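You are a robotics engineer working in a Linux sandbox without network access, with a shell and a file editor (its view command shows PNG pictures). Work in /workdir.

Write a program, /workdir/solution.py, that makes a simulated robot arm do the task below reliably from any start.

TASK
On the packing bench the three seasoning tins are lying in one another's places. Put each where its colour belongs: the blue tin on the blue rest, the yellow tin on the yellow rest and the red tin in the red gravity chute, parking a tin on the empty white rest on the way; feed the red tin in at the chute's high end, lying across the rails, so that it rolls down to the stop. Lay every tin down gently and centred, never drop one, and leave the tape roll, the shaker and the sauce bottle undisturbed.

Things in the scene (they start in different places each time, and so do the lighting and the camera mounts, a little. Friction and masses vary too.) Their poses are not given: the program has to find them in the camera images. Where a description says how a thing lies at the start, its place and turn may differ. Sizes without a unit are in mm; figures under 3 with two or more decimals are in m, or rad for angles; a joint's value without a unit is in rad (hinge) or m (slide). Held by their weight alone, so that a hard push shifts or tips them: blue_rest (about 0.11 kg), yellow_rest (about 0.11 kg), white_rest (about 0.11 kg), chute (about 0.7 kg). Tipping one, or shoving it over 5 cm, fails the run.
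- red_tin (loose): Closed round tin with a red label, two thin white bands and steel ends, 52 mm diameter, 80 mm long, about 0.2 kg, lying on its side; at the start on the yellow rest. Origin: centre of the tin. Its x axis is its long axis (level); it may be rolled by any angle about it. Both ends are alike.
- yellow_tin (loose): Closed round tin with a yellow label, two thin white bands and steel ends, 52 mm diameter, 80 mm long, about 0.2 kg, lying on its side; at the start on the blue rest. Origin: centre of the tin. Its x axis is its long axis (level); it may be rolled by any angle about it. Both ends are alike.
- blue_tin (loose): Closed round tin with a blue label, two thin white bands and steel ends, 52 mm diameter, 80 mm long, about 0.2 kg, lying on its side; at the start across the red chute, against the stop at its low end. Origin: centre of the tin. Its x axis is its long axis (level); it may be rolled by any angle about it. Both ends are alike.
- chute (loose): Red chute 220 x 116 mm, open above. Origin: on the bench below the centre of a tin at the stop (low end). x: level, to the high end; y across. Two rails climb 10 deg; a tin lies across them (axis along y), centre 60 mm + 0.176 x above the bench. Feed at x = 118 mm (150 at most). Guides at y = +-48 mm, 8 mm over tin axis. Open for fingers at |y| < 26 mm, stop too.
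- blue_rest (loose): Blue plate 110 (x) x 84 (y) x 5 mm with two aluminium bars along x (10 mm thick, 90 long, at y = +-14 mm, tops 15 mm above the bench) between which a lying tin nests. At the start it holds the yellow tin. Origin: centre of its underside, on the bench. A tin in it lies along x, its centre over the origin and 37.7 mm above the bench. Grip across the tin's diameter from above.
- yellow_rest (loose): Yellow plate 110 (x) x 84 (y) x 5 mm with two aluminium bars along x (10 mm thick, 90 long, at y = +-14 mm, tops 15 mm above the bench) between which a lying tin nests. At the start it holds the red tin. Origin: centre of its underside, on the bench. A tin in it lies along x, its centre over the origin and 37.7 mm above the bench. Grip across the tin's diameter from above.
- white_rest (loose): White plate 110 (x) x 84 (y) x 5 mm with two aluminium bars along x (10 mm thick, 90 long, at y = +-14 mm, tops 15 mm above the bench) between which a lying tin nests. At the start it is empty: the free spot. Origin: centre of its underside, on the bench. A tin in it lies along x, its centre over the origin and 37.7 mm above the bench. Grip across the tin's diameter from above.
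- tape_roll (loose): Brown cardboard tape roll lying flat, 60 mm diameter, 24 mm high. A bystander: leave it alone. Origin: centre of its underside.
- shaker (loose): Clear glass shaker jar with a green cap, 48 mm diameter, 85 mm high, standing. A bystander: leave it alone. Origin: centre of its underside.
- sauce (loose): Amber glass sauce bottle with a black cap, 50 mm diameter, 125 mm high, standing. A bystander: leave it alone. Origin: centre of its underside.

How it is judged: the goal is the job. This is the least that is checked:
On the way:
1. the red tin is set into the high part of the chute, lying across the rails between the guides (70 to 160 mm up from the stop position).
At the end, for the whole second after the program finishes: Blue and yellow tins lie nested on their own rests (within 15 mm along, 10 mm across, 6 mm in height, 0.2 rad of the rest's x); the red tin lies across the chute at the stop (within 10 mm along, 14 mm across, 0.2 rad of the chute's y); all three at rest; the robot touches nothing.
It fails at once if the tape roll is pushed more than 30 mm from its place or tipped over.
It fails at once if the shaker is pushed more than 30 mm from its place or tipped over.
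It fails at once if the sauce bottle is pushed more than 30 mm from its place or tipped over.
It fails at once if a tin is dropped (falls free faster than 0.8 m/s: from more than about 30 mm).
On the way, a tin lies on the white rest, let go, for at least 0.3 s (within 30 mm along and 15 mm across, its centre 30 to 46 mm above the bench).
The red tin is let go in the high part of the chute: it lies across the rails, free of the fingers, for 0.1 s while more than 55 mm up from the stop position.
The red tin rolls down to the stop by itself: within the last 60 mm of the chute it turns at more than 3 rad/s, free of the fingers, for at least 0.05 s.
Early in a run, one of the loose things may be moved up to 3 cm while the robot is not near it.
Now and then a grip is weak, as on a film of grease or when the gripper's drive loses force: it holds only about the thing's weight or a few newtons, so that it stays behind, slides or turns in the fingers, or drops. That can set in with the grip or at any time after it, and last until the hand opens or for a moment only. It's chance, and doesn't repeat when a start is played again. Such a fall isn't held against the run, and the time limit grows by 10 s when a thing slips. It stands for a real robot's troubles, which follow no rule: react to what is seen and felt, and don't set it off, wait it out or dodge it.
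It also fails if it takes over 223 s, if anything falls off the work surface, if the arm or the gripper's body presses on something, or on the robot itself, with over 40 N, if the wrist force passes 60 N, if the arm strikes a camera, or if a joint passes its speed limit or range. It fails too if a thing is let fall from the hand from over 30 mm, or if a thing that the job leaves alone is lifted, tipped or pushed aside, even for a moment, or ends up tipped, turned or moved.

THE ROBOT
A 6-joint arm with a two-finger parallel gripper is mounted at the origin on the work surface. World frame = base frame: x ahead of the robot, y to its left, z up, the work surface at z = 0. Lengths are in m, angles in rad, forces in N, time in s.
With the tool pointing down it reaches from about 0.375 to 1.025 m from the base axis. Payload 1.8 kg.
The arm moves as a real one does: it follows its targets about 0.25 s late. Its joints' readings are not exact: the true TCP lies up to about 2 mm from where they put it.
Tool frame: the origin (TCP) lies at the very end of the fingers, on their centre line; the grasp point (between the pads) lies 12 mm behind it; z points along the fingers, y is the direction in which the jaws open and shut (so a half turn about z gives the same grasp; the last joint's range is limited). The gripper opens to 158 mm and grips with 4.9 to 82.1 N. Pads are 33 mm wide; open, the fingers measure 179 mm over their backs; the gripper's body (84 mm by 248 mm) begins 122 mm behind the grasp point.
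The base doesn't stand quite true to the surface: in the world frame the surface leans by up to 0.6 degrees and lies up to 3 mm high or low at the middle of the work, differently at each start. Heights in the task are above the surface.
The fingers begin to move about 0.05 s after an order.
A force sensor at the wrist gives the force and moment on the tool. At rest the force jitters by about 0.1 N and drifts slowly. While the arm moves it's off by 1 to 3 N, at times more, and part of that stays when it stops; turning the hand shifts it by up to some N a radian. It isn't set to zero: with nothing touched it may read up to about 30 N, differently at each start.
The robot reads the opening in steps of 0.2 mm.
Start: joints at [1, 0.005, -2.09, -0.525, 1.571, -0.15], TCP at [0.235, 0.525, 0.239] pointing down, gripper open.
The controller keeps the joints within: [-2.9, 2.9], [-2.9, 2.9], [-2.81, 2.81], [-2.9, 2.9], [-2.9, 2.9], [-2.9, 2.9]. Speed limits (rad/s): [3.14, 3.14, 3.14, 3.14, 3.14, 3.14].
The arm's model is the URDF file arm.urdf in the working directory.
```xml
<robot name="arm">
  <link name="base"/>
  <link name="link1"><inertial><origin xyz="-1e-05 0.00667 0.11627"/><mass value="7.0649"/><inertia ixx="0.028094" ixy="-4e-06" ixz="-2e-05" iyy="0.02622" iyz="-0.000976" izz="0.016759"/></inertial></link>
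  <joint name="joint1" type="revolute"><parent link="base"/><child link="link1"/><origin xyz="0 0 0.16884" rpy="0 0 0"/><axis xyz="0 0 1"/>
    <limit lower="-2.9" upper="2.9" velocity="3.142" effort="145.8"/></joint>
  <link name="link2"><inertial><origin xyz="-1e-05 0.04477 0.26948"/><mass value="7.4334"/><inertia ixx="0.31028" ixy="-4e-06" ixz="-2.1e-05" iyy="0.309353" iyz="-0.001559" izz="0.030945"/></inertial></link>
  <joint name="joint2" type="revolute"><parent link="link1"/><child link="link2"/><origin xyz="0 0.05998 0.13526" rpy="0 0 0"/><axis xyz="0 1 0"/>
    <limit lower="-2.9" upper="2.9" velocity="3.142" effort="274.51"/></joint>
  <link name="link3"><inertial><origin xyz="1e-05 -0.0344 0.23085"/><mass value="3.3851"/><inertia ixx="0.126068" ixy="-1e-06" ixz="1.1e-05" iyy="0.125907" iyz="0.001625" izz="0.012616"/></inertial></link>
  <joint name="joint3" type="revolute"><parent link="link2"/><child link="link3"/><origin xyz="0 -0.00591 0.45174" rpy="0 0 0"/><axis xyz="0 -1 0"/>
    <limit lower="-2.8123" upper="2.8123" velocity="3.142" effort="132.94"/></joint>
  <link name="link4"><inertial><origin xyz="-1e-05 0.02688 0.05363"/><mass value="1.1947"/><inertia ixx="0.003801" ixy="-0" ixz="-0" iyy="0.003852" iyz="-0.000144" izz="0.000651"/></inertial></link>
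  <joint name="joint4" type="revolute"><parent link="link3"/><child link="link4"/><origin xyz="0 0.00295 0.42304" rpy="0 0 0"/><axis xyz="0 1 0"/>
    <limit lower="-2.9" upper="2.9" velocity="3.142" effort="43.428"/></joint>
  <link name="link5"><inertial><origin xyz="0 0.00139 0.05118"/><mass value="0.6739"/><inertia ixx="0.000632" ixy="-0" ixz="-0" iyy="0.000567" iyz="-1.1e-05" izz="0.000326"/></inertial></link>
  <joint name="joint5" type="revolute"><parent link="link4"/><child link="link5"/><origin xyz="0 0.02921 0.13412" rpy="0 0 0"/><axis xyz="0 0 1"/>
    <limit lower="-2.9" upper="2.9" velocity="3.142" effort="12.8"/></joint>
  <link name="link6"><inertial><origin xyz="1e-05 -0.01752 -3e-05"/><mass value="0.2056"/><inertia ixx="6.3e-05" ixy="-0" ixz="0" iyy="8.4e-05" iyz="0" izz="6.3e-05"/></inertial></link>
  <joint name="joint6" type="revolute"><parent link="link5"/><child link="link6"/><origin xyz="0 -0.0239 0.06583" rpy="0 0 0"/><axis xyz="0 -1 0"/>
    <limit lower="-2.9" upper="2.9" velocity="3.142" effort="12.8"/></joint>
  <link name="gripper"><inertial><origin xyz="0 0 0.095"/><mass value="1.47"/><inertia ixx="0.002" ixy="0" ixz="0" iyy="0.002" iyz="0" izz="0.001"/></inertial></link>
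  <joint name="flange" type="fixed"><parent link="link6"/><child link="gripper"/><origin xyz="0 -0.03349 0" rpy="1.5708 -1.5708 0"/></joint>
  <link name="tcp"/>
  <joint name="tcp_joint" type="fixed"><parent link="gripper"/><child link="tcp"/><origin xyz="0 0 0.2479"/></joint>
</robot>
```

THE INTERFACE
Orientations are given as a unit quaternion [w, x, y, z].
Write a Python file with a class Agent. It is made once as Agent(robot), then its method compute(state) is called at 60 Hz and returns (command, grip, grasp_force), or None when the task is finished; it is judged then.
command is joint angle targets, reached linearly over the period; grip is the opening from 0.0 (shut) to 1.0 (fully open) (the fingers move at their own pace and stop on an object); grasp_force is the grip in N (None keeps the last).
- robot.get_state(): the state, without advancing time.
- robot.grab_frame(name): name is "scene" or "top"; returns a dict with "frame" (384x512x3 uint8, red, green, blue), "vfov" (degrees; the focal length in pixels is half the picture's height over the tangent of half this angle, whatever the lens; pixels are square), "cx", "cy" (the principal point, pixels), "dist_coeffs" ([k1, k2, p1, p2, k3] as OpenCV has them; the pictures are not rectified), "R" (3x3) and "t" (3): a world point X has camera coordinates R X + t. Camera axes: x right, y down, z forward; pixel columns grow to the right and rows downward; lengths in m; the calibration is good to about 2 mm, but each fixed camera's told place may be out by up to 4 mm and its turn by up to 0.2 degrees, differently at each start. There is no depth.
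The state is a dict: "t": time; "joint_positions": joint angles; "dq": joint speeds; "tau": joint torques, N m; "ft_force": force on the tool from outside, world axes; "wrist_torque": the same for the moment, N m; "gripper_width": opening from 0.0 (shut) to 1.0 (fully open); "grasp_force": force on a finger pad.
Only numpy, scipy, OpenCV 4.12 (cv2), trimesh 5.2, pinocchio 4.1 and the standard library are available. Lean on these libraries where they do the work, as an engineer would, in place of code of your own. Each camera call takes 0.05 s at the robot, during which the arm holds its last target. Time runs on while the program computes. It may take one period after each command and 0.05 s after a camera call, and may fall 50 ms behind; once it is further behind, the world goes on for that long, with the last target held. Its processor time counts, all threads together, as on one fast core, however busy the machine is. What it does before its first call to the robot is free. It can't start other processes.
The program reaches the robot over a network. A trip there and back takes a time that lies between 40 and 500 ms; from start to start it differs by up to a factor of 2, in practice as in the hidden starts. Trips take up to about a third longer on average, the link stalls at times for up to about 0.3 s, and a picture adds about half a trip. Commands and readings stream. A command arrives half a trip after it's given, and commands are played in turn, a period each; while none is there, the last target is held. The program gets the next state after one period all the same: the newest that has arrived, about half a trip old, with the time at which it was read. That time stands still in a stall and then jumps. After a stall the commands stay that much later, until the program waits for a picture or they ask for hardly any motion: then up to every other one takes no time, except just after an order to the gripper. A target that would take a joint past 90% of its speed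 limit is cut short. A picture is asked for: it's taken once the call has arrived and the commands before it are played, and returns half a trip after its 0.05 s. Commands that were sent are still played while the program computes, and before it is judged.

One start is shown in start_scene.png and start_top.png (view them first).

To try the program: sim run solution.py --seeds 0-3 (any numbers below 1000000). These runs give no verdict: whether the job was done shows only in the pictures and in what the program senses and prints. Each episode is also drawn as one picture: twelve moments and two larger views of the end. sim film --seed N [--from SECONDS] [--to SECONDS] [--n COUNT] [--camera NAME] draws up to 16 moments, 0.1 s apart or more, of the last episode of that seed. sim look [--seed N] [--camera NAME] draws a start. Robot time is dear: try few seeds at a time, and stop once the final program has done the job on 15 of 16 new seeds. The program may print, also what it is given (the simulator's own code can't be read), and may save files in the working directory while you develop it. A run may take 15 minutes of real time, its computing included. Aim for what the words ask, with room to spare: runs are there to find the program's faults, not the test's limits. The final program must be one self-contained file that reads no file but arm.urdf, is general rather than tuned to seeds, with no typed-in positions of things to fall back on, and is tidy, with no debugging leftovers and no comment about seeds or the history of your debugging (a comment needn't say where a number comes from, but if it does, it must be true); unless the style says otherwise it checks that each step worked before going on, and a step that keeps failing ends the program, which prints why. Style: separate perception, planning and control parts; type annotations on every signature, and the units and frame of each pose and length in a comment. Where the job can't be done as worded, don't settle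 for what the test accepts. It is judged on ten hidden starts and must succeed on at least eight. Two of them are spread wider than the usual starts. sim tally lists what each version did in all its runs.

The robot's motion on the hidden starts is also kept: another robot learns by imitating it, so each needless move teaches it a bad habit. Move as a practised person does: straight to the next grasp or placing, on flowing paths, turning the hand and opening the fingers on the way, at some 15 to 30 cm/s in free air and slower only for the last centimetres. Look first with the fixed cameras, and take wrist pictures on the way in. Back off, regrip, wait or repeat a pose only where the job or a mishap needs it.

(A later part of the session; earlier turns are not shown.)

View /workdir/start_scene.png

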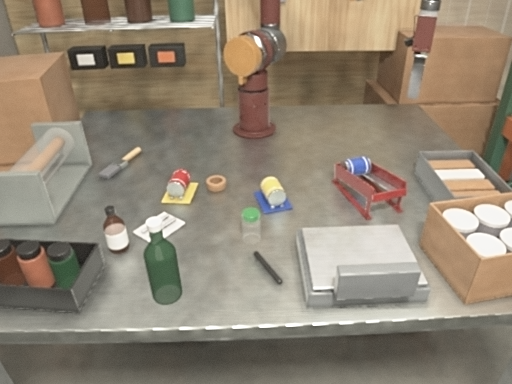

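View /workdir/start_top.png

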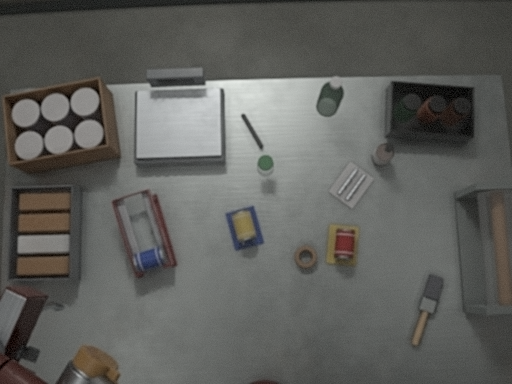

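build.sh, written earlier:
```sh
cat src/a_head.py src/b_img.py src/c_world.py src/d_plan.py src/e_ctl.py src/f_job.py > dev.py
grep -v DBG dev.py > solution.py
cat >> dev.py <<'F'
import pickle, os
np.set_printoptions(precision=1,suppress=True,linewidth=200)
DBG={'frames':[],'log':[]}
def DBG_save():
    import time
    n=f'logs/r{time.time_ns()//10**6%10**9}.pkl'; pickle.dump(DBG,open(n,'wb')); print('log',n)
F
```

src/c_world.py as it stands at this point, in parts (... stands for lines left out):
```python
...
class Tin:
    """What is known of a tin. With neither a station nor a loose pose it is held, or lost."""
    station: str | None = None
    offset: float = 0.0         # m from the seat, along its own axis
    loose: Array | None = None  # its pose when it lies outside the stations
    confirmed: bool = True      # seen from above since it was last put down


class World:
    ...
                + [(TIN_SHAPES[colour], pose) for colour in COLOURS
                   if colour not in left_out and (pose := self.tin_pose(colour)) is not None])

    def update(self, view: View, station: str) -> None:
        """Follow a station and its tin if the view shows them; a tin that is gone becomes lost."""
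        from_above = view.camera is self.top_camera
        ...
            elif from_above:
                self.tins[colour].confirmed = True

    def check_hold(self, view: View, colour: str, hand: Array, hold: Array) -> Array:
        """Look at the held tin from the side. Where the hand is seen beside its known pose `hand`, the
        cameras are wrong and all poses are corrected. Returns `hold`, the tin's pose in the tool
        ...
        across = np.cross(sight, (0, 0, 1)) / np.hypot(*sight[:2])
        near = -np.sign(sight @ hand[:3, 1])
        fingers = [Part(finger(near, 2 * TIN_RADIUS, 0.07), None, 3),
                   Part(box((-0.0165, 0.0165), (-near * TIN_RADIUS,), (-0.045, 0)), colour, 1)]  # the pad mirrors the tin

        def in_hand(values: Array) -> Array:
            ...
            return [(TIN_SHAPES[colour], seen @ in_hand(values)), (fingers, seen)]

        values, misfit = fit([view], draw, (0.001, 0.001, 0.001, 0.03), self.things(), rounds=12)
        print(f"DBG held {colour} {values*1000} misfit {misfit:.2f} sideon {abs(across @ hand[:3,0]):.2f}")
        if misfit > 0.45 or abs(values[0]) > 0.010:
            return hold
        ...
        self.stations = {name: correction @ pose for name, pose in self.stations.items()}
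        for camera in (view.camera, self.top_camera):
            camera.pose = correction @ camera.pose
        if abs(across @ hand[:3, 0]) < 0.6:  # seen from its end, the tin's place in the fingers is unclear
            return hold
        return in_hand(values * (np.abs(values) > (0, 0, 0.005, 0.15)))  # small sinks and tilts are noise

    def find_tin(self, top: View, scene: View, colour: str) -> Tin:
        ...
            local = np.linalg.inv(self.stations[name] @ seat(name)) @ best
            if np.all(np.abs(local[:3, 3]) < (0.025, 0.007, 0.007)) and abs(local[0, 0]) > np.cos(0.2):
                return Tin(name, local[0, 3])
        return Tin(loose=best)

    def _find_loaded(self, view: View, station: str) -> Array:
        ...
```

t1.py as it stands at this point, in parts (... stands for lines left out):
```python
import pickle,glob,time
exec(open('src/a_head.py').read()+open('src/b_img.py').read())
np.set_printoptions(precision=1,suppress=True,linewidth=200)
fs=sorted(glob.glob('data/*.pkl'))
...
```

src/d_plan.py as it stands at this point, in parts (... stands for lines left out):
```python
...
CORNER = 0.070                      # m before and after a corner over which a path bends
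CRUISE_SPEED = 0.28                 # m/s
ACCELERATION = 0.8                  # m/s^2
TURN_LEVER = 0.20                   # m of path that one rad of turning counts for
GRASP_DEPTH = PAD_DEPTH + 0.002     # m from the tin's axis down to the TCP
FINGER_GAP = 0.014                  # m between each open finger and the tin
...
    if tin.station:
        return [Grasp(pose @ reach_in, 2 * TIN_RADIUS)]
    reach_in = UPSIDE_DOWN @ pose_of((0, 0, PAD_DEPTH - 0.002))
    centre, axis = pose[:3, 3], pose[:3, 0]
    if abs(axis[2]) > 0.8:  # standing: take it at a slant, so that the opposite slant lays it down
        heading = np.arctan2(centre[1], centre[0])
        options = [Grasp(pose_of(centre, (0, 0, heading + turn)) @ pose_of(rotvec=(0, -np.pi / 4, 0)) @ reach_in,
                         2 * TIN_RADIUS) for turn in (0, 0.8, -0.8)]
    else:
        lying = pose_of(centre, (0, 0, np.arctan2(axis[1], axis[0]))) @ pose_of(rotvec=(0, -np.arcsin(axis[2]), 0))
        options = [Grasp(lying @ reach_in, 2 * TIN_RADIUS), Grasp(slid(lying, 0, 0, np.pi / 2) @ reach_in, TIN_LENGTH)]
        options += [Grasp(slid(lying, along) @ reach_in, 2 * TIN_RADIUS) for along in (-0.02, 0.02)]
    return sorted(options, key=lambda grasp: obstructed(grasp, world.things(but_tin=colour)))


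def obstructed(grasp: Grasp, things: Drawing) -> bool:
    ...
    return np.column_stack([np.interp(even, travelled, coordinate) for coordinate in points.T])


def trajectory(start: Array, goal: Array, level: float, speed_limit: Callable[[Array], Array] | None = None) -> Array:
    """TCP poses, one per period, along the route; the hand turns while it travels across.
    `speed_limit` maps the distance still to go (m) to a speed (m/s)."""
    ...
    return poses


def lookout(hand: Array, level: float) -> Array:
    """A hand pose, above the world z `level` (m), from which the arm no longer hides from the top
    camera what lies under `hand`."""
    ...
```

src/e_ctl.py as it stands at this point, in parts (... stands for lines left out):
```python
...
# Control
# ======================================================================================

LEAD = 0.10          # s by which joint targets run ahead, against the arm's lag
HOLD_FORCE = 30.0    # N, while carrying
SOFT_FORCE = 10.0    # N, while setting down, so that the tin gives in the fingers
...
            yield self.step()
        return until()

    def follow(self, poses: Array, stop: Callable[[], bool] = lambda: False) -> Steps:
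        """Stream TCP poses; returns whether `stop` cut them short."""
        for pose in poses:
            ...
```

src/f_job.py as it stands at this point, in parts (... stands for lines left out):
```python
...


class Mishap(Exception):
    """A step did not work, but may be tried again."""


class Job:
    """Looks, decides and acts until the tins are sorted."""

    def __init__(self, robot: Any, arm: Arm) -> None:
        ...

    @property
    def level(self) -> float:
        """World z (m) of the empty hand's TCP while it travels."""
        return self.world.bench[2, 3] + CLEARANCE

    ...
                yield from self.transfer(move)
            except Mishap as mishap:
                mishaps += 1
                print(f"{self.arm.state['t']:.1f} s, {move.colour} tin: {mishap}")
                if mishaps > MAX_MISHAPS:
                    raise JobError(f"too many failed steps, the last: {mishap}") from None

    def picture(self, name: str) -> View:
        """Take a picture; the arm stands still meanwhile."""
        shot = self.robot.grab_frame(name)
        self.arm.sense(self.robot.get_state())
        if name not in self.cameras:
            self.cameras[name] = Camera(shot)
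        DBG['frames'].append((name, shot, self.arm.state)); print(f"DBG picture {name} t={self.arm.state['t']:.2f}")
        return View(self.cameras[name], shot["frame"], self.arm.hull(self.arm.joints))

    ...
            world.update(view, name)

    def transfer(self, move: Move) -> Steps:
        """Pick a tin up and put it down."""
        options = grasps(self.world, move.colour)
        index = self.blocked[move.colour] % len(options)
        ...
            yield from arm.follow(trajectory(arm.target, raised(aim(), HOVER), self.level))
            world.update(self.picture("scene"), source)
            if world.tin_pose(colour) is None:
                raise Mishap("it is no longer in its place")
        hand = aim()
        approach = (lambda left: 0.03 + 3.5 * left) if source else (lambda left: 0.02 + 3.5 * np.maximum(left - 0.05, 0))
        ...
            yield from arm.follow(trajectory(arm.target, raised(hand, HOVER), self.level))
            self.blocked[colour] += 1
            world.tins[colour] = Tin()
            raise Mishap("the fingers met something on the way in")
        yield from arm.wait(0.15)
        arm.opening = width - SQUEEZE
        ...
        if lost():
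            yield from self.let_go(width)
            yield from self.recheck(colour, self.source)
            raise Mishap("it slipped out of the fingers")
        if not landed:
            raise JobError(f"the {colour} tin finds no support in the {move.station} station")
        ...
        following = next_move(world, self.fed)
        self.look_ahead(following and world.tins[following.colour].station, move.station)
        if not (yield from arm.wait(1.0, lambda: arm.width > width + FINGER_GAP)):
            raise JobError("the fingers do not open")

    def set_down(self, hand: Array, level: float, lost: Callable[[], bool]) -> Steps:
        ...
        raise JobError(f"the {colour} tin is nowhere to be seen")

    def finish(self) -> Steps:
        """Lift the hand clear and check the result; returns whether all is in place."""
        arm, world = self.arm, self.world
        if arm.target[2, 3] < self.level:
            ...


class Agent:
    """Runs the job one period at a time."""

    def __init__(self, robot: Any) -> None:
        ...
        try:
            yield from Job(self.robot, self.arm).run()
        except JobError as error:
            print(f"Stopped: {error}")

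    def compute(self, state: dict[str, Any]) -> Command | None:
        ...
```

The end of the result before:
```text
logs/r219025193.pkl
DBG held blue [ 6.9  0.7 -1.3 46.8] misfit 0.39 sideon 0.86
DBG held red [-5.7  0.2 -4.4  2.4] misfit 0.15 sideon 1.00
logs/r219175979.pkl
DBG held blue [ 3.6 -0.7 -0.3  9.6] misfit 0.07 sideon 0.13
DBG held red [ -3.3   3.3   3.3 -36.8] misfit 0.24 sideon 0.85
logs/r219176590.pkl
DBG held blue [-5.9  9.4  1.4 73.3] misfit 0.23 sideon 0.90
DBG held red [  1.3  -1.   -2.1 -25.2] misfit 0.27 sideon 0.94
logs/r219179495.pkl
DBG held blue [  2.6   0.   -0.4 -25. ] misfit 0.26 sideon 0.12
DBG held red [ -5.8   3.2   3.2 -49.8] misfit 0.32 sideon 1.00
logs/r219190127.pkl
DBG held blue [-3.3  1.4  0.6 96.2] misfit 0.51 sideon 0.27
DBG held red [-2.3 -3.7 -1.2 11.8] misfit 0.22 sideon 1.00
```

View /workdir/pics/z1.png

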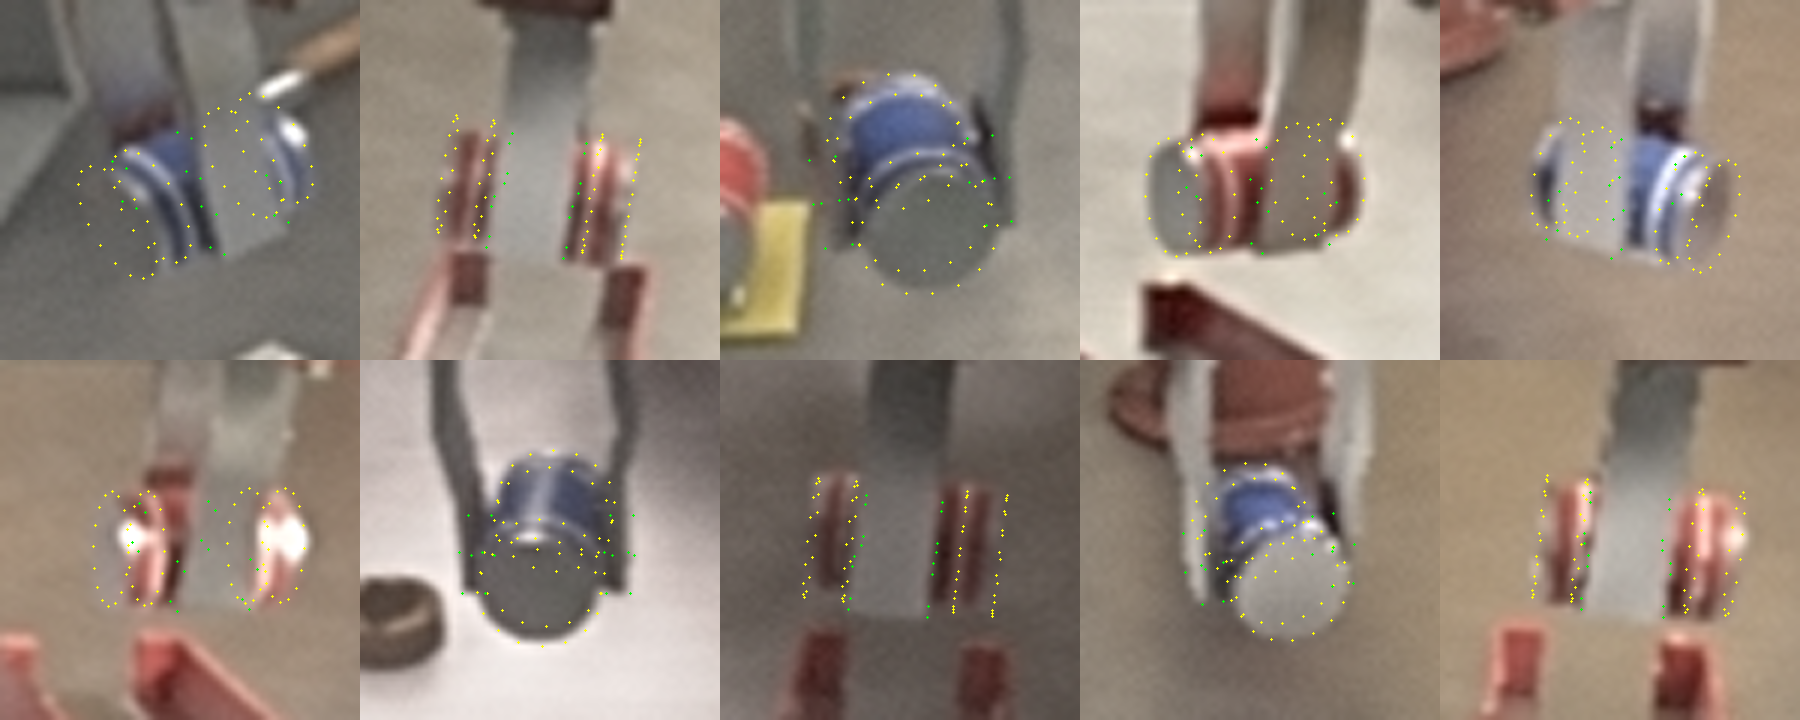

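```bash
cd /workdir; python - <<'E'
s=open('src/c_world.py').read()
s=s.replace('''colour, 1)]  # the pad mirrors the tin''','''"red", 1)]  # the far pad''')
s=s.replace('''        if abs(across @ hand[:3, 0]) < 0.6:  # seen from its end, the tin's place in the fingers is unclear
            return hold
''','')
s=s.replace(''' sideon {abs(across @ hand[:3,0]):.2f}''','')
s=s.replace('''    confirmed: bool = True      # seen from above since it was last put down
''','''    clutter: Array | None = None  # world points (m) of whatever stands around the loose tin
''')
s=s.replace('''    offset: float = 0.0         # m from the seat, along its own axis
    loose: Array | None = None  # its pose''','''    offset: float = 0.0           # m from the seat, along its own axis
    loose: Array | None = None    # its pose''')
a=s.index("    def update("); b=s.index("    def check_hold")
s=s[:a]+'''    def shows(self, view: View, station: str) -> bool:
        """Whether a view is fit to judge a station by."""
        usable = view.camera is self.top_camera or station in self.in_side_view
        return usable and view.visible(self.drawing(station)) > 0.6

    def update(self, view: View, station: str) -> None:
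        """Follow a station and its tin if the view shows them; a tin that is gone becomes lost.
        The scene camera, which is the less exact, only reports clear moves."""
        if not self.shows(view, station):
            return
        old = self.stations[station]  # DBG
        found = self._match(view, station, np.linspace(-0.2, 0.2, 5), NUDGE_PIXELS)
        moved = (gap(found.pose, self.stations[station]) > 0.005 and found.score > 0.4
                 and found.score > self._match(view, station, np.zeros(1), 1).score + 0.05)
        if moved:
            self.stations[station] = found.pose
        if moved or view.camera is self.top_camera:
            self._refine(view, station)
        colour = self.tin_in(station)
        print(f"DBG update {station} top={view.camera is self.top_camera} score {found.score:.2f} shift {(self.stations[station]-old)[:2,3]*1000} {'MOVED'*bool(moved)}", f"{colour} {presence(view, colour, self.tin_pose(colour), self.things(but_tin=colour)):.2f} offset {self.tins[colour].offset*1000:.1f}" if colour else "")
        if colour and presence(view, colour, self.tin_pose(colour), self.things(but_tin=colour)) < 0.3:
            self.tins[colour] = Tin()

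    def check_left_behind(self, view: View, colour: str, before: Tin) -> None:
        """Take a tin that the fingers lost to be still seated as `before`, if the view clearly says so."""
        if before.station and self.shows(view, before.station):
            self.tins[colour] = before
            pose, slide, misfit = self._measure(view, before.station)
            seen = presence(view, colour, self.tin_pose(colour), self.things(but_tin=colour))
            print(f"DBG left behind {gap(pose, self.stations[before.station])*1000:.1f} slide {slide*1000:.1f} misfit {misfit:.2f} seen {seen:.2f}")
            if gap(pose, self.stations[before.station]) > 0.008 or abs(slide) > 0.008 or misfit > 0.25 or seen < 0.7:
                self.tins[colour] = Tin()

'''+s[b:]
s=s.replace("return Tin(loose=best)","return Tin(loose=best, clutter=clutter_around(top, best, self.bench[2, 3]))")
open('src/c_world.py','w').write(s)

s=open('src/b_img.py').read()
s+='''def clutter_around(view: View, tin: Array, bench_height: float) -> Array:
    """World points (m) around a tin's pose at which the view from above shows something other than
    bare bench, whose world z is `bench_height` (m). Green counts as the shaker's cap."""
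    camera, solid = view.camera, [([Part(rod((-TIN_LENGTH / 2, TIN_LENGTH / 2), TIN_RADIUS), "red")], tin)]
    window = camera.window(solid, 30)
    grey, chroma = cv2.GaussianBlur(crop(view.grey, window), (0, 0), 0.8), crop(view.chroma, window)
    brightness = grey / max(np.median(grey), 1.0)
    tinted = np.linalg.norm(chroma - np.median(chroma, axis=(0, 1)), axis=2) > 0.1
    odd = (tinted | (brightness > 1.25) | (brightness < 0.55)) & (camera.render(solid, window)[..., 0] < 0.08)
    green = crop(view.green, window)
    return np.array([camera.point_at((column + window[0], row + window[1]), bench_height + (0.08 if green[row, column] else 0.01))
                     for row, column in np.argwhere(odd)]).reshape(-1, 3)


'''
open('src/b_img.py','w').write(s)

s=open('src/d_plan.py').read()
s=s.replace("TURN_LEVER = 0.20 ","TURN_LEVER = 0.16 ")
s=s.replace('''    return sorted(options, key=lambda grasp: obstructed(grasp, world.things(but_tin=colour)))
''','''    return sorted(options, key=lambda grasp: (obstructed(grasp, world.things(but_tin=colour)),
                                              crowding(grasp, tin.clutter) // 15))


def crowding(grasp: Grasp, clutter: Array) -> int:
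    """How many clutter points (m, world) lie under or close to the open fingers of a grasp."""
    offsets = clutter - grasp.hand[:3, 3]
    jaws = grasp.hand[:3, 1]
    outward, sideways = np.abs(offsets @ jaws), np.abs(offsets @ np.cross(jaws, (0, 0, 1)))
    return int(((outward > grasp.width / 2) & (outward < grasp.width / 2 + FINGER_GAP + 0.020) & (sideways < 0.022)).sum())
''')
s=s.replace('''    centre, axis = pose[:3, 3], pose[:3, 0]
''','''    centre, axis = pose[:3, 3], pose[:3, 0]
    if not REACH[0] - 0.05 < np.hypot(*centre[:2]) < REACH[1]:
        raise JobError(f"the {colour} tin has rolled out of reach")
''')
a=s.index("def lookout(")
s=s[:a]+'''def lookouts(hand: Array, level: float) -> list[Array]:
    """Hand poses to either side, above the world z `level` (m), in which the arm no longer hides from
    the top camera what lies under `hand`."""
    bearing = np.arctan2(hand[1, 3], hand[0, 3])
    poses = []
    for swing in np.array((0.7, -0.7)) * (1 if bearing < 0.3 else -1):
        pose = pose_of(rotvec=(0, 0, np.clip(bearing + swing, -1.1, 1.2) - bearing)) @ hand
        pose[:3, 3] = (*pose[:2, 3] * 0.48 / np.hypot(*pose[:2, 3]), level + 0.06)
        poses.append(pose)
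    return poses


'''
open('src/d_plan.py','w').write(s)

s=open('src/e_ctl.py').read()
s=s.replace("LEAD = 0.10 ","LEAD = 0.11 ")
a=s.index("    def follow(")
s=s[:a]+'''    def follow(self, poses: Array, stop: Callable[[], bool] = lambda: False,
               give_up: Callable[[], bool] = lambda: False) -> Steps:
        """Stream TCP poses. `stop` halts at once and `give_up` brakes along the path; returns whether
        either cut the motion short."""
        for index, pose in enumerate(poses):
            if stop():
                return True
            if give_up():
                for ahead in np.cumsum(np.linspace(1, 0, 12)):
                    whole, part = divmod(min(index - 1 + ahead, len(poses) - 1.001), 1)
                    yield self.step(pin.SE3.Interpolate(pin.SE3(poses[int(whole)]), pin.SE3(poses[int(whole) + 1]), part).homogeneous)
                return True
            yield self.step(pose)
        return False


'''
open('src/e_ctl.py','w').write(s)
E
cat > src/f_job.py <<'E'
# ======================================================================================
# The job
# ======================================================================================

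HOVER = 0.105        # m above a grasp or placing, where a last look is taken
SETTLED_TIME = 9.0   # s from the start after which things are taken to stay where they are seen
FEED_GAP = 0.017     # m between each finger and the tin when it is let go in the chute
MAX_MISHAPS = 6


class Mishap(Exception):
    """A step did not work, but may be tried again."""


class Job:
    """Looks, decides and acts until the tins are sorted."""

    def __init__(self, robot: Any, arm: Arm) -> None:
        self.robot, self.arm = robot, arm
        self.cameras: dict[str, Camera] = {}
        self.world = World(self.picture("top"), self.picture("scene"))
        self.unchecked = set(self.world.stations)  # stations seen only in the first pictures
        self.stale = set(self.world.stations)      # stations that may have shifted since they were seen
        self.fed = False                           # the red tin has been let go at the feed
        self.blocked = dict.fromkeys(COLOURS, 0)   # how many grasps of a tin have met something

    @property
    def level(self) -> float:
        """World z (m) of the empty hand's TCP while it travels."""
        return self.world.bench[2, 3] + CLEARANCE

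    def run(self) -> Steps:
        """The whole job."""
        mishaps = 0
        while True:
            lost = [colour for colour in COLOURS if self.world.tin_pose(colour) is None]
            if lost:
                yield from self.seek(lost[0])
            elif move := next_move(self.world, self.fed):
                try:
                    yield from self.transfer(move)
                except Mishap as mishap:
                    mishaps += 1
                    print(f"{self.arm.state['t']:.1f} s, {move.colour} tin: {mishap}")
                    if mishaps > MAX_MISHAPS:
                        raise JobError(f"too many failed steps, the last: {mishap}") from None
            elif (yield from self.finish()):
                return

    def picture(self, name: str) -> View:
        """Take a picture; the arm stands still meanwhile."""
        shot = self.robot.grab_frame(name)
        self.arm.sense(self.robot.get_state())
        if name not in self.cameras:
            self.cameras[name] = Camera(shot)
        DBG['frames'].append((name, shot, self.arm.state)); print(f"DBG picture {name} t={self.arm.state['t']:.2f}")
        return View(self.cameras[name], shot["frame"], self.arm.hull(self.arm.joints))

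    def refresh(self, view: View, stations: Iterable[str]) -> None:
        """Update those of the stations that the view shows."""
        for name in sorted(stations):
            if self.world.shows(view, name):
                self.world.update(view, name)
                self.unchecked.discard(name)
                if view.camera is self.cameras["top"] and self.arm.state["t"] > SETTLED_TIME:
                    self.stale.discard(name)

    def look_ahead(self, station: str | None, busy: str | None) -> None:
        """While the fingers work in the station `busy`, check on the next one if it may have shifted:
        from above, unless the arm is in the way."""
        if station in self.stale - {busy}:
            hidden = self.cameras["top"].visible(self.world.drawing(station), self.arm.hull(self.arm.joints)) < 0.7
            view = self.picture("scene" if hidden and station in self.world.in_side_view else "top")
            self.refresh(view, self.stale - {busy})
        self.stale |= {busy} - {None}

    def transfer(self, move: Move) -> Steps:
        """Pick a tin up and put it down."""
        arm, world = self.arm, self.world
        grasp = yield from self.reach(move.colour)
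        if grasp.width == TIN_LENGTH and move.station == CHUTE:  # fingers on its ends don't fit between the guides
            move = Move(move.colour, free_rest(world))
        before, hold = world.tins[move.colour], hold_of(grasp.hand, world.tin_pose(move.colour), grasp.width)
        yield from self.grip(move, grasp.width)
        if not (yield from self.deliver(move, hold, grasp.width)):
            arm.opening = grasp.width + 2 * FINGER_GAP
            yield arm.step()
            if before.station and gap(arm.target, grasp.hand) < 0.2:
                world.check_left_behind(self.picture("scene"), move.colour, before)
            raise Mishap("it slipped out of the fingers")
        yield from self.release(move, grasp.width)

    def reach(self, colour: str) -> Steps:
        """Bring the open fingers around a tin; returns the grasp."""
        arm, world = self.arm, self.world
        source = world.tins[colour].station

        def choose() -> Grasp:
            options = grasps(world, colour)
            option = options[self.blocked[colour] % len(options)]
            return Grasp(easiest((option.hand, option.hand @ HALF_TURN), arm.target, arm.joints[5]), option.width)

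        grasp = choose()
        arm.opening, arm.grip_force = grasp.width + 2 * FINGER_GAP, HOLD_FORCE
        if source in self.unchecked:
            yield from arm.follow(trajectory(arm.target, raised(grasp.hand, HOVER), self.level))
            self.refresh(self.picture("scene"), [source])
            if world.tin_pose(colour) is None:
                raise Mishap("it is no longer in its place")
            grasp = choose()

        def bumped() -> bool:
            return gap(arm.hand, grasp.hand) < 0.07 and arm.push()[2] > 5

        approach = slowing(0.03) if source else slowing(0.016, 0.055)
        if (yield from arm.follow(trajectory(arm.target, grasp.hand, self.level, approach), bumped)):
            yield from arm.follow(trajectory(arm.target, raised(grasp.hand, HOVER), self.level))
            self.blocked[colour] += 1
            world.tins[colour] = Tin()
            raise Mishap("the fingers met something on the way in")
        yield from arm.wait(0.15)
        return grasp

    def grip(self, move: Move, width: float) -> Steps:
        """Close the fingers on a tin of `width` (m) and make sure that they hold it."""
        arm, world = self.arm, self.world
        arm.opening = width - SQUEEZE
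        yield arm.step()
        self.look_ahead(move.station, world.tins[move.colour].station)

        def on_tin() -> bool:
            return abs(arm.width - width) < SQUEEZE / 2

        if not (yield from arm.wait(1.2, lambda: on_tin() and arm.state["grasp_force"] > HOLD_FORCE / 2)):
            print(f"DBG nogrip w={arm.width*1000:.1f} f={arm.state['grasp_force']:.1f}")
            if not on_tin():
                world.tins[move.colour] = Tin()
            yield from self.open_fingers(width, FINGER_GAP)
            raise Mishap("the fingers got no firm hold")
        world.tins[move.colour] = Tin()
        self.blocked[move.colour] = 0
        self.fed &= move.colour != CHUTE

    def deliver(self, move: Move, hold: Array, width: float) -> Steps:
        """Carry the held tin, of `width` (m) and with the pose `hold` in the tool frame, to a station
        and lower it until it is borne; returns False if it leaves the fingers."""
        arm, world = self.arm, self.world
        level = self.level + TIN_RADIUS - GRASP_DEPTH

        def aim() -> Array:
            spot = world.stations[move.station] @ seat(move.station, CHUTE_FEED)
            options = [spot @ turn @ np.linalg.inv(hold) for turn in (np.eye(4), HALF_TURN)]
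            return easiest(options, arm.target, arm.joints[5])

        def lost() -> bool:
            return arm.width < width - 0.7 * SQUEEZE

        for _ in range(3):
            if move.station == CHUTE or move.station in self.unchecked:
                yield from arm.follow(trajectory(arm.target, raised(aim(), HOVER), level), give_up=lost)
                if (yield from arm.wait(0.25, lost)):
                    return False
                view = self.picture("scene")
                self.refresh(view, [move.station])
                if move.station == CHUTE and not lost():
                    hold = world.check_hold(view, move.colour, arm.hand, hold)
            hand = aim()
            yield from self.lower(hand, level, lost)
            high = arm.hand[2, 3] - hand[2, 3] > 0.012
            if high and move.station != CHUTE and not lost():
                yield from self.level_out(hand, lost)
            if lost() or not (high and move.station == CHUTE):
                return not lost()
            print("The tin met a guide of the chute; aiming again")
            arm.grip_force = HOLD_FORCE
        raise JobError("the tin does not go in between the chute's guides")

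    def lower(self, hand: Array, level: float, lost: Callable[[], bool]) -> Steps:
        """Go by way of the world z `level` (m) to a hand pose, and creep on until the tin touches."""
        arm = self.arm
        overrun = 0.014  # m past the expected height at which to give up

        def touching() -> bool:
            if gap(arm.target, hand) < 0.06:
                arm.grip_force = SOFT_FORCE
            left = gap(arm.hand, hand)
            return left < 0.06 and arm.push()[2] > (1.5 if left < 0.015 else 4.0)

        poses = trajectory(arm.target, raised(hand, -overrun), level, slowing(0.005, overrun + 0.0025))
        if not ((yield from arm.follow(poses, touching, lost)) or (yield from arm.wait(0.8, lambda: touching() or lost()))):
            raise JobError("nothing bears the tin where it should lie")
        print(f"DBG down t={arm.state['t']:.2f} dz meas {(arm.hand-hand)[2,3]*1000:.1f} cmd {(arm.target-hand)[2,3]*1000:.1f} push {arm.push()}")

    def level_out(self, hand: Array, lost: Callable[[], bool]) -> Steps:
        """Ease a tin that has tilted in the fingers down toward the hand pose, until it lies flat."""
        arm = self.arm
        unloaded = np.median(arm.forces, axis=0)[2]  # N
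        if arm.target[2, 3] > hand[2, 3]:
            yield from arm.follow(trajectory(arm.target, hand, self.level, slowing(0.01, 0.06)),
                                  lambda: lost() or arm.state["ft_force"][2] - unloaded > 12)

    def release(self, move: Move, width: float) -> Steps:
        """Let go of a tin of `width` (m) that lies in its station."""
        world = self.world
        world.tins[move.colour] = Tin(move.station)
        self.fed |= move.colour == move.station == CHUTE
        following = next_move(world, self.fed)
        yield from self.open_fingers(width, FEED_GAP if move.station == CHUTE else FINGER_GAP, lambda: self.look_ahead(
            following and world.tins[following.colour].station, move.station))

    def open_fingers(self, width: float, room: float, meanwhile: Callable[[], None] = lambda: None) -> Steps:
        """Open to `room` (m) on each side of a tin of `width` (m), and see that the fingers do."""
        arm = self.arm
        arm.opening = width + 2 * room
        yield arm.step()
        meanwhile()
        if not (yield from arm.wait(2.0, lambda: arm.width > width + 0.004)):
            raise JobError("the fingers do not open")

    def seek(self, colour: str) -> Steps:
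        """Move the arm out of the top view and find a tin, once it has come to rest."""
        arm, world = self.arm, self.world
        for pose in lookouts(arm.target, self.level):
            yield from arm.follow(trajectory(arm.target, pose, self.level))
            yield from arm.wait(0.2)
            before, misses = None, 0
            for _ in range(15):
                top, scene = self.picture("top"), self.picture("scene")
                world.tins[colour] = Tin()
                self.refresh(top, world.stations)
                world.tins[colour] = tin = world.find_tin(top, scene, colour)
                now = world.tin_pose(colour)
                if tin.station:
                    self.refresh(top, [tin.station])
                    return
                if now is not None and before is not None and gap(now, before) < 0.003:
                    return
                before, misses = now, misses + (now is None)
                if misses == 3:
                    break
        raise JobError(f"the {colour} tin is nowhere to be seen at rest")

    def finish(self) -> Steps:
        """Lift the hand clear and check the result; returns whether all is in place."""
        arm, world = self.arm, self.world
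        if arm.target[2, 3] < self.level - 0.01:
            yield from arm.follow(trajectory(arm.target, raised(arm.target, self.level - arm.target[2, 3]), self.level))
        self.refresh(self.picture("scene"), COLOURS)
        return all(tin.station == colour for colour, tin in world.tins.items()) and not next_move(world, self.fed)


class Agent:
    """Runs the job one period at a time."""

    def __init__(self, robot: Any) -> None:
        self.robot = robot
        self.arm: Arm | None = None
        self.steps = self.work()

    def work(self) -> Steps:
        """The job's commands; says why if it has to stop."""
        try:
            yield from Job(self.robot, self.arm).run()
            print("All three tins are in place")
        except JobError as error:
            print(f"Stopped: {error}")

    def compute(self, state: dict[str, Any]) -> Command | None:
        """The next command, or None when the job has ended."""
        self.arm = self.arm or Arm(state)
        self.arm.sense(state)
        command = next(self.steps, None)  # DBG
        DBG['log'].append((state, command)); command is None and DBG_save()
        return command  # DBG
        return next(self.steps, None)
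E
python - <<'E'
s=open('/workdir/src/d_plan.py').read()
s=s.replace('''def trajectory(''','''def slowing(final_speed: float, distance: float = 0.0) -> Callable[[Array], Array]:
    """A speed limit that falls smoothly to `final_speed` (m/s), kept over the last `distance` (m)."""
    return lambda left: final_speed + 4.0 * np.maximum(left - distance, 0)


def trajectory(''')
open('/workdir/src/d_plan.py','w').write(s)
E
cat > mkdrop.sh <<'E'
# test build: opens the hand in mid-air on the given carry (1-4) after the given number of periods
cp dev.py drop.py; cat >> drop.py <<F
_step=Arm.step; _T={'n':0,'k':0,'held':False}
def step(self,pose=None):
    c=_step(self,pose); held=self.opening<0.06
    if held and not _T['held']: _T['n']+=1; _T['k']=0
    _T['held']=held; _T['k']+=pose is not None
    if held and _T['n']==$1 and $2<=_T['k']<$2+9: return c[0],0.07/FULL_OPENING,c[2]
    return c
Arm.step=step
F
E
sh build.sh; sh mkdrop.sh 1 90; sim run drop.py --seeds 5 | grep -vE "find (red|yellow|blue|white) [0-9]\.|align"
```

```text
seed 5: ran (62.02 s, 1.85 s of it while the program computed)
  peaks (forces smoothed over 0.04 s; joint_speed as a share of its limit): {'wrist_N': 12.94, 'joint_speed': 0.52}
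  printed:
    DBG picture top t=0.52
    DBG picture scene t=1.15
    DBG find red [-0.04, 0.72]
    DBG find yellow [-0.52, 0.8, -0.0, 0.0]
    DBG find blue [0.83, -0.44, -0.26, -0.27]
    DBG picture scene t=4.59
    DBG update red top=False score 0.87 shift [0. 0.]  blue 1.08 offset 1.8
    DBG picture top t=6.47
    DBG update blue top=True score 0.84 shift [-0.2 -0. ]  yellow 1.15 offset 0.9
    DBG update white top=True score 0.81 shift [-0.6  0.1]  
    DBG update yellow top=True score 0.81 shift [0.1 0.3]  red 1.23 offset -3.6
    DBG down t=9.11 dz meas 137.2 cmd 94.9 push [-0.8  0.3  0.5]
    9.1 s, blue tin: it slipped out of the fingers
    DBG picture top t=11.87
    DBG picture scene t=12.47
    DBG update blue top=True score 0.84 shift [ 0.5 -0.5]  yellow 1.04 offset 1.6
    DBG update white top=True score 0.75 shift [ 0.2 -0.3]  
    DBG update yellow top=True score 0.82 shift [ -2.6 -11.6] MOVED red 1.22 offset -3.3
    DBG picture top t=13.23
    DBG picture scene t=13.88
    DBG update blue top=True score 0.85 shift [ 0.  -0.1]  yellow 1.05 offset 2.1
    DBG update white top=True score 0.75 shift [-0.2  0.1]  
    DBG update yellow top=True score 0.83 shift [ 0. -0.]  red 1.22 offset -3.4
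    DBG picture top t=14.57
    DBG picture scene t=15.18
    DBG update blue top=True score 0.85 shift [-0.1  0. ]  yellow 1.06 offset 2.0
    DBG update white top=True score 0.76 shift [ 0.1 -0. ]  
    DBG update yellow top=True score 0.83 shift [0. 0.]  red 1.22 offset -3.3
    DBG picture top t=18.82
    DBG picture scene t=19.45
    DBG update blue top=True score 0.84 shift [-0.5  0.8]  yellow 1.15 offset 0.7
    DBG update red top=True score 0.52 shift [-0.3 -0.9]  
    DBG update white top=True score 0.81 shift [-0.1  0.3]  
    DBG update yellow top=True score 0.83 shift [-0.1  0.1]  red 1.20 offset -3.4
    DBG find blue [534.6  76.6  24.9] axis [0.2 1.  0. ] misfit 0.06 score 0.94
    DBG find blue [560.8  74.2  49.6] axis [ 0.   0.1 -1. ] misfit 0.30 score 0.70
    DBG picture top t=20.28
    DBG picture scene t=20.95
    DBG update blue top=True score 0.84 shift [0.1 0. ]  yellow 1.16 offset 0.6
    DBG update red top=True score 0.52 shift [0.1 0. ]  
    DBG update white top=True score 0.81 shift [-0. -0.]  
    DBG update yellow top=True score 0.83 shift [ 0. -0.]  red 1.21 offset -3.5
    DBG find blue [534.7  76.3  25. ] axis [ 0.2  1.  -0. ] misfit 0.06 score 0.94
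    DBG find blue [560.1  73.8  49.1] axis [ 0.   0.1 -1. ] misfit 0.29 score 0.71
    DBG down t=33.49 dz meas -2.0 cmd -6.0 push [ 0.3 -0.2  1.5]
    DBG picture scene t=40.28
    DBG update red top=False score 0.81 shift [0. 0.]  
    DBG held red [-1.   0.3  0.2  5.4] misfit 0.34
    DBG down t=42.36 dz meas 2.2 cmd -1.1 push [-0.9 -0.3  1.9]
    DBG picture top t=46.89
    DBG update red top=True score 0.77 shift [0.3 1.6]  red 1.36 offset -0.8
    DBG update yellow top=True score 0.76 shift [-0.4  0.1]  
    DBG down t=50.52 dz meas 1.2 cmd -2.2 push [-0.3 -0.2  1.5]
    DBG picture scene t=51.29
    DBG update white top=False score 0.93 shift [0. 0.]  blue 1.05 offset 0.0
    DBG picture top t=54.43
    DBG update blue top=True score 0.95 shift [-0.8  0.5]  
    DBG update yellow top=True score 0.96 shift [1.8 0.5]  yellow 1.06 offset 0.8
    DBG down t=58.11 dz meas 0.8 cmd -2.7 push [-0.5 -0.3  1.7]
    DBG picture scene t=60.33
    DBG update red top=False score 0.92 shift [0. 0.]  red 1.47 offset -0.8
    DBG update yellow top=False score 0.86 shift [0. 0.]  yellow 1.32 offset 0.8
    All three tins are in place
    log logs/r219489375.pkl
seed 5 drawn, picture: /workdir/pics/film_31_5.png
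1 run
```

View /workdir/pics/film_31_5.png

```bash
cd /workdir; python plot.py logs/r219489375.pkl; sim film --seed 5 --from 8.4 --to 11 --n 16
```

View /workdir/pics/plot.png

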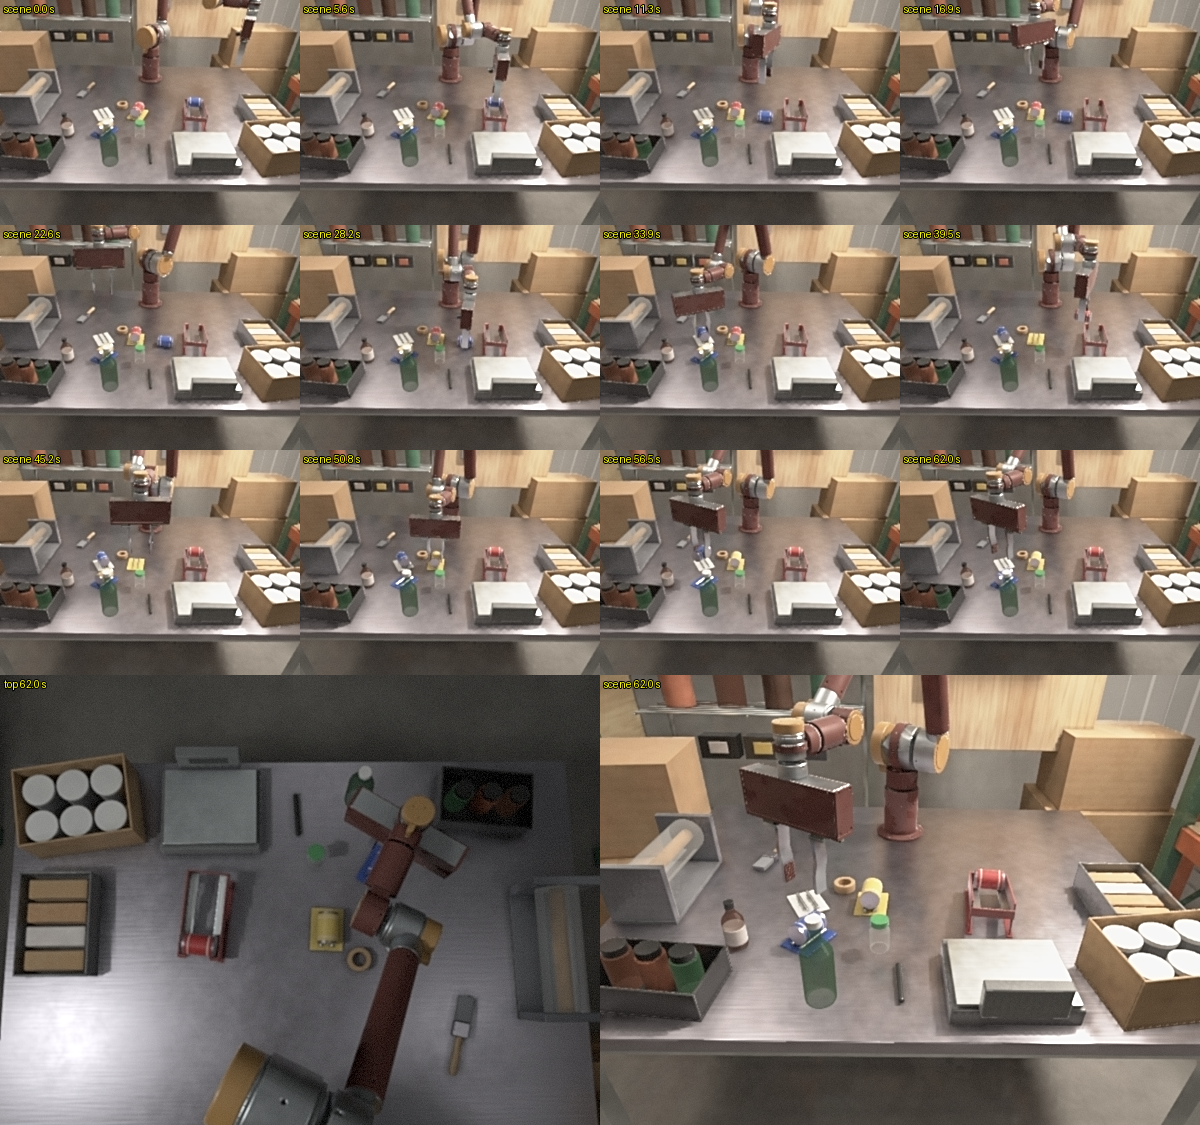

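```text
picture: /workdir/pics/part_0_5.png
```

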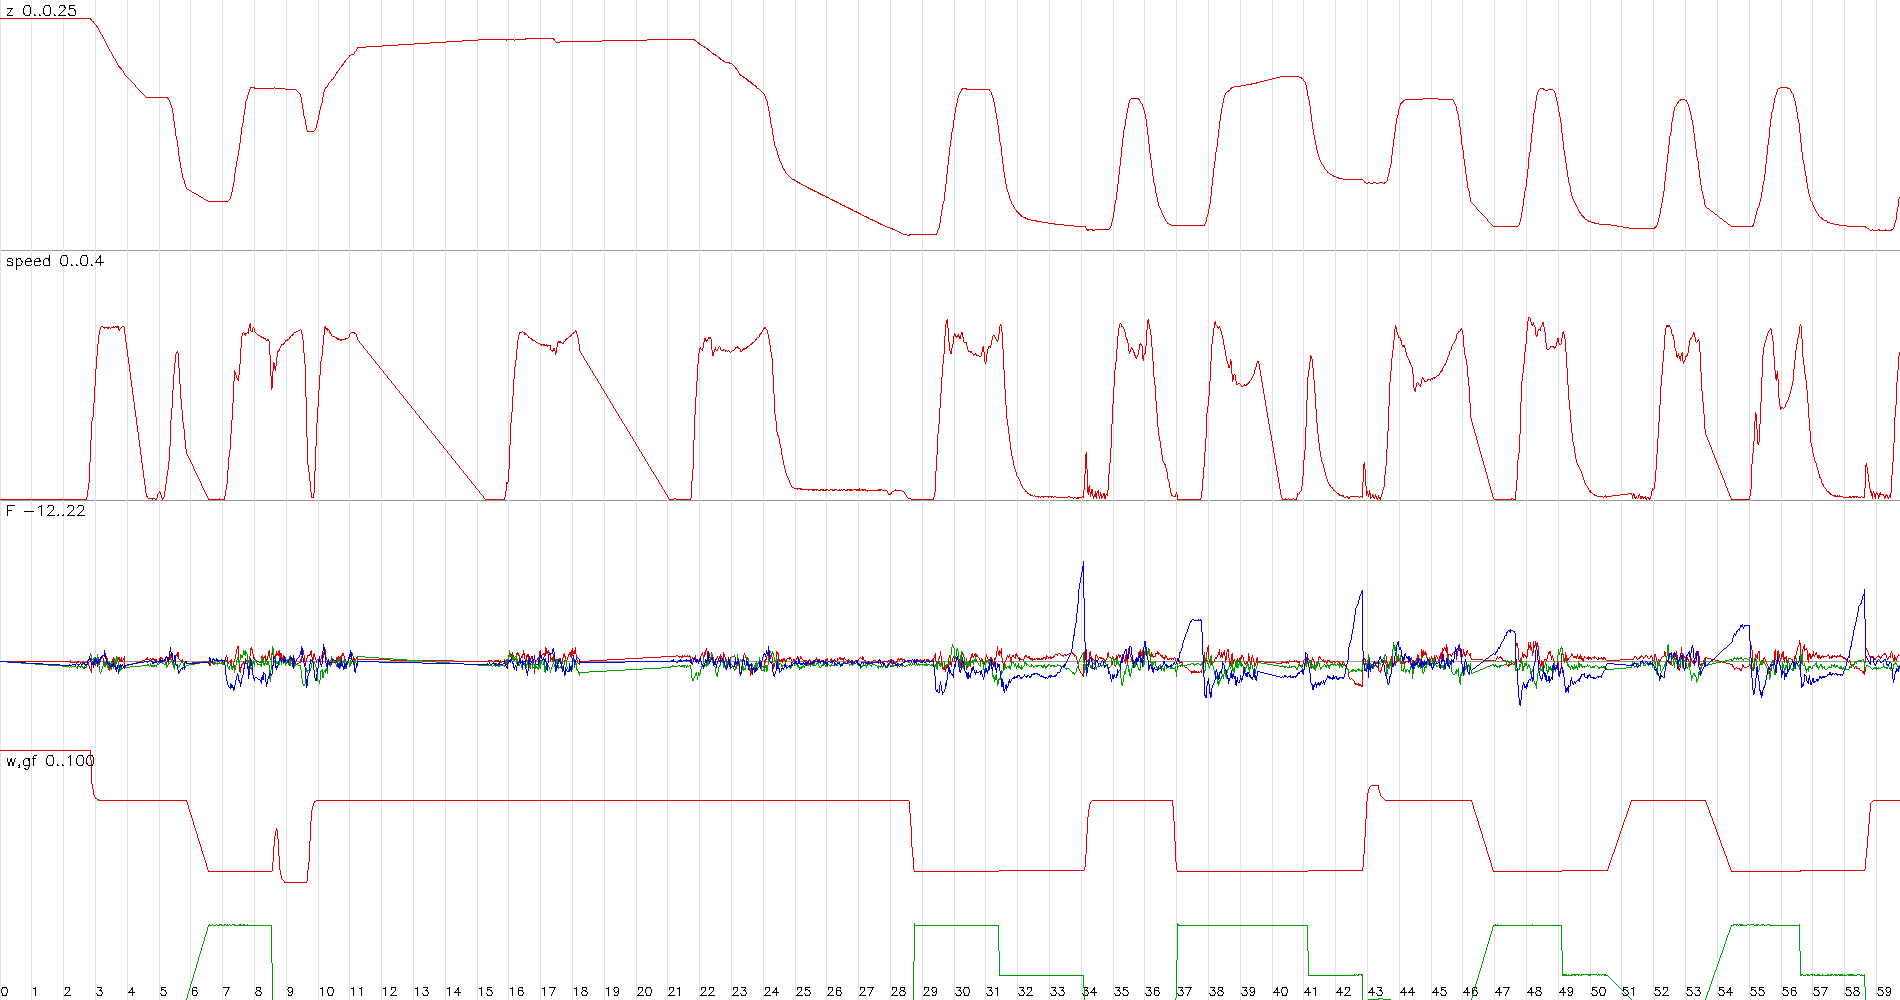

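View /workdir/pics/part_0_5.png

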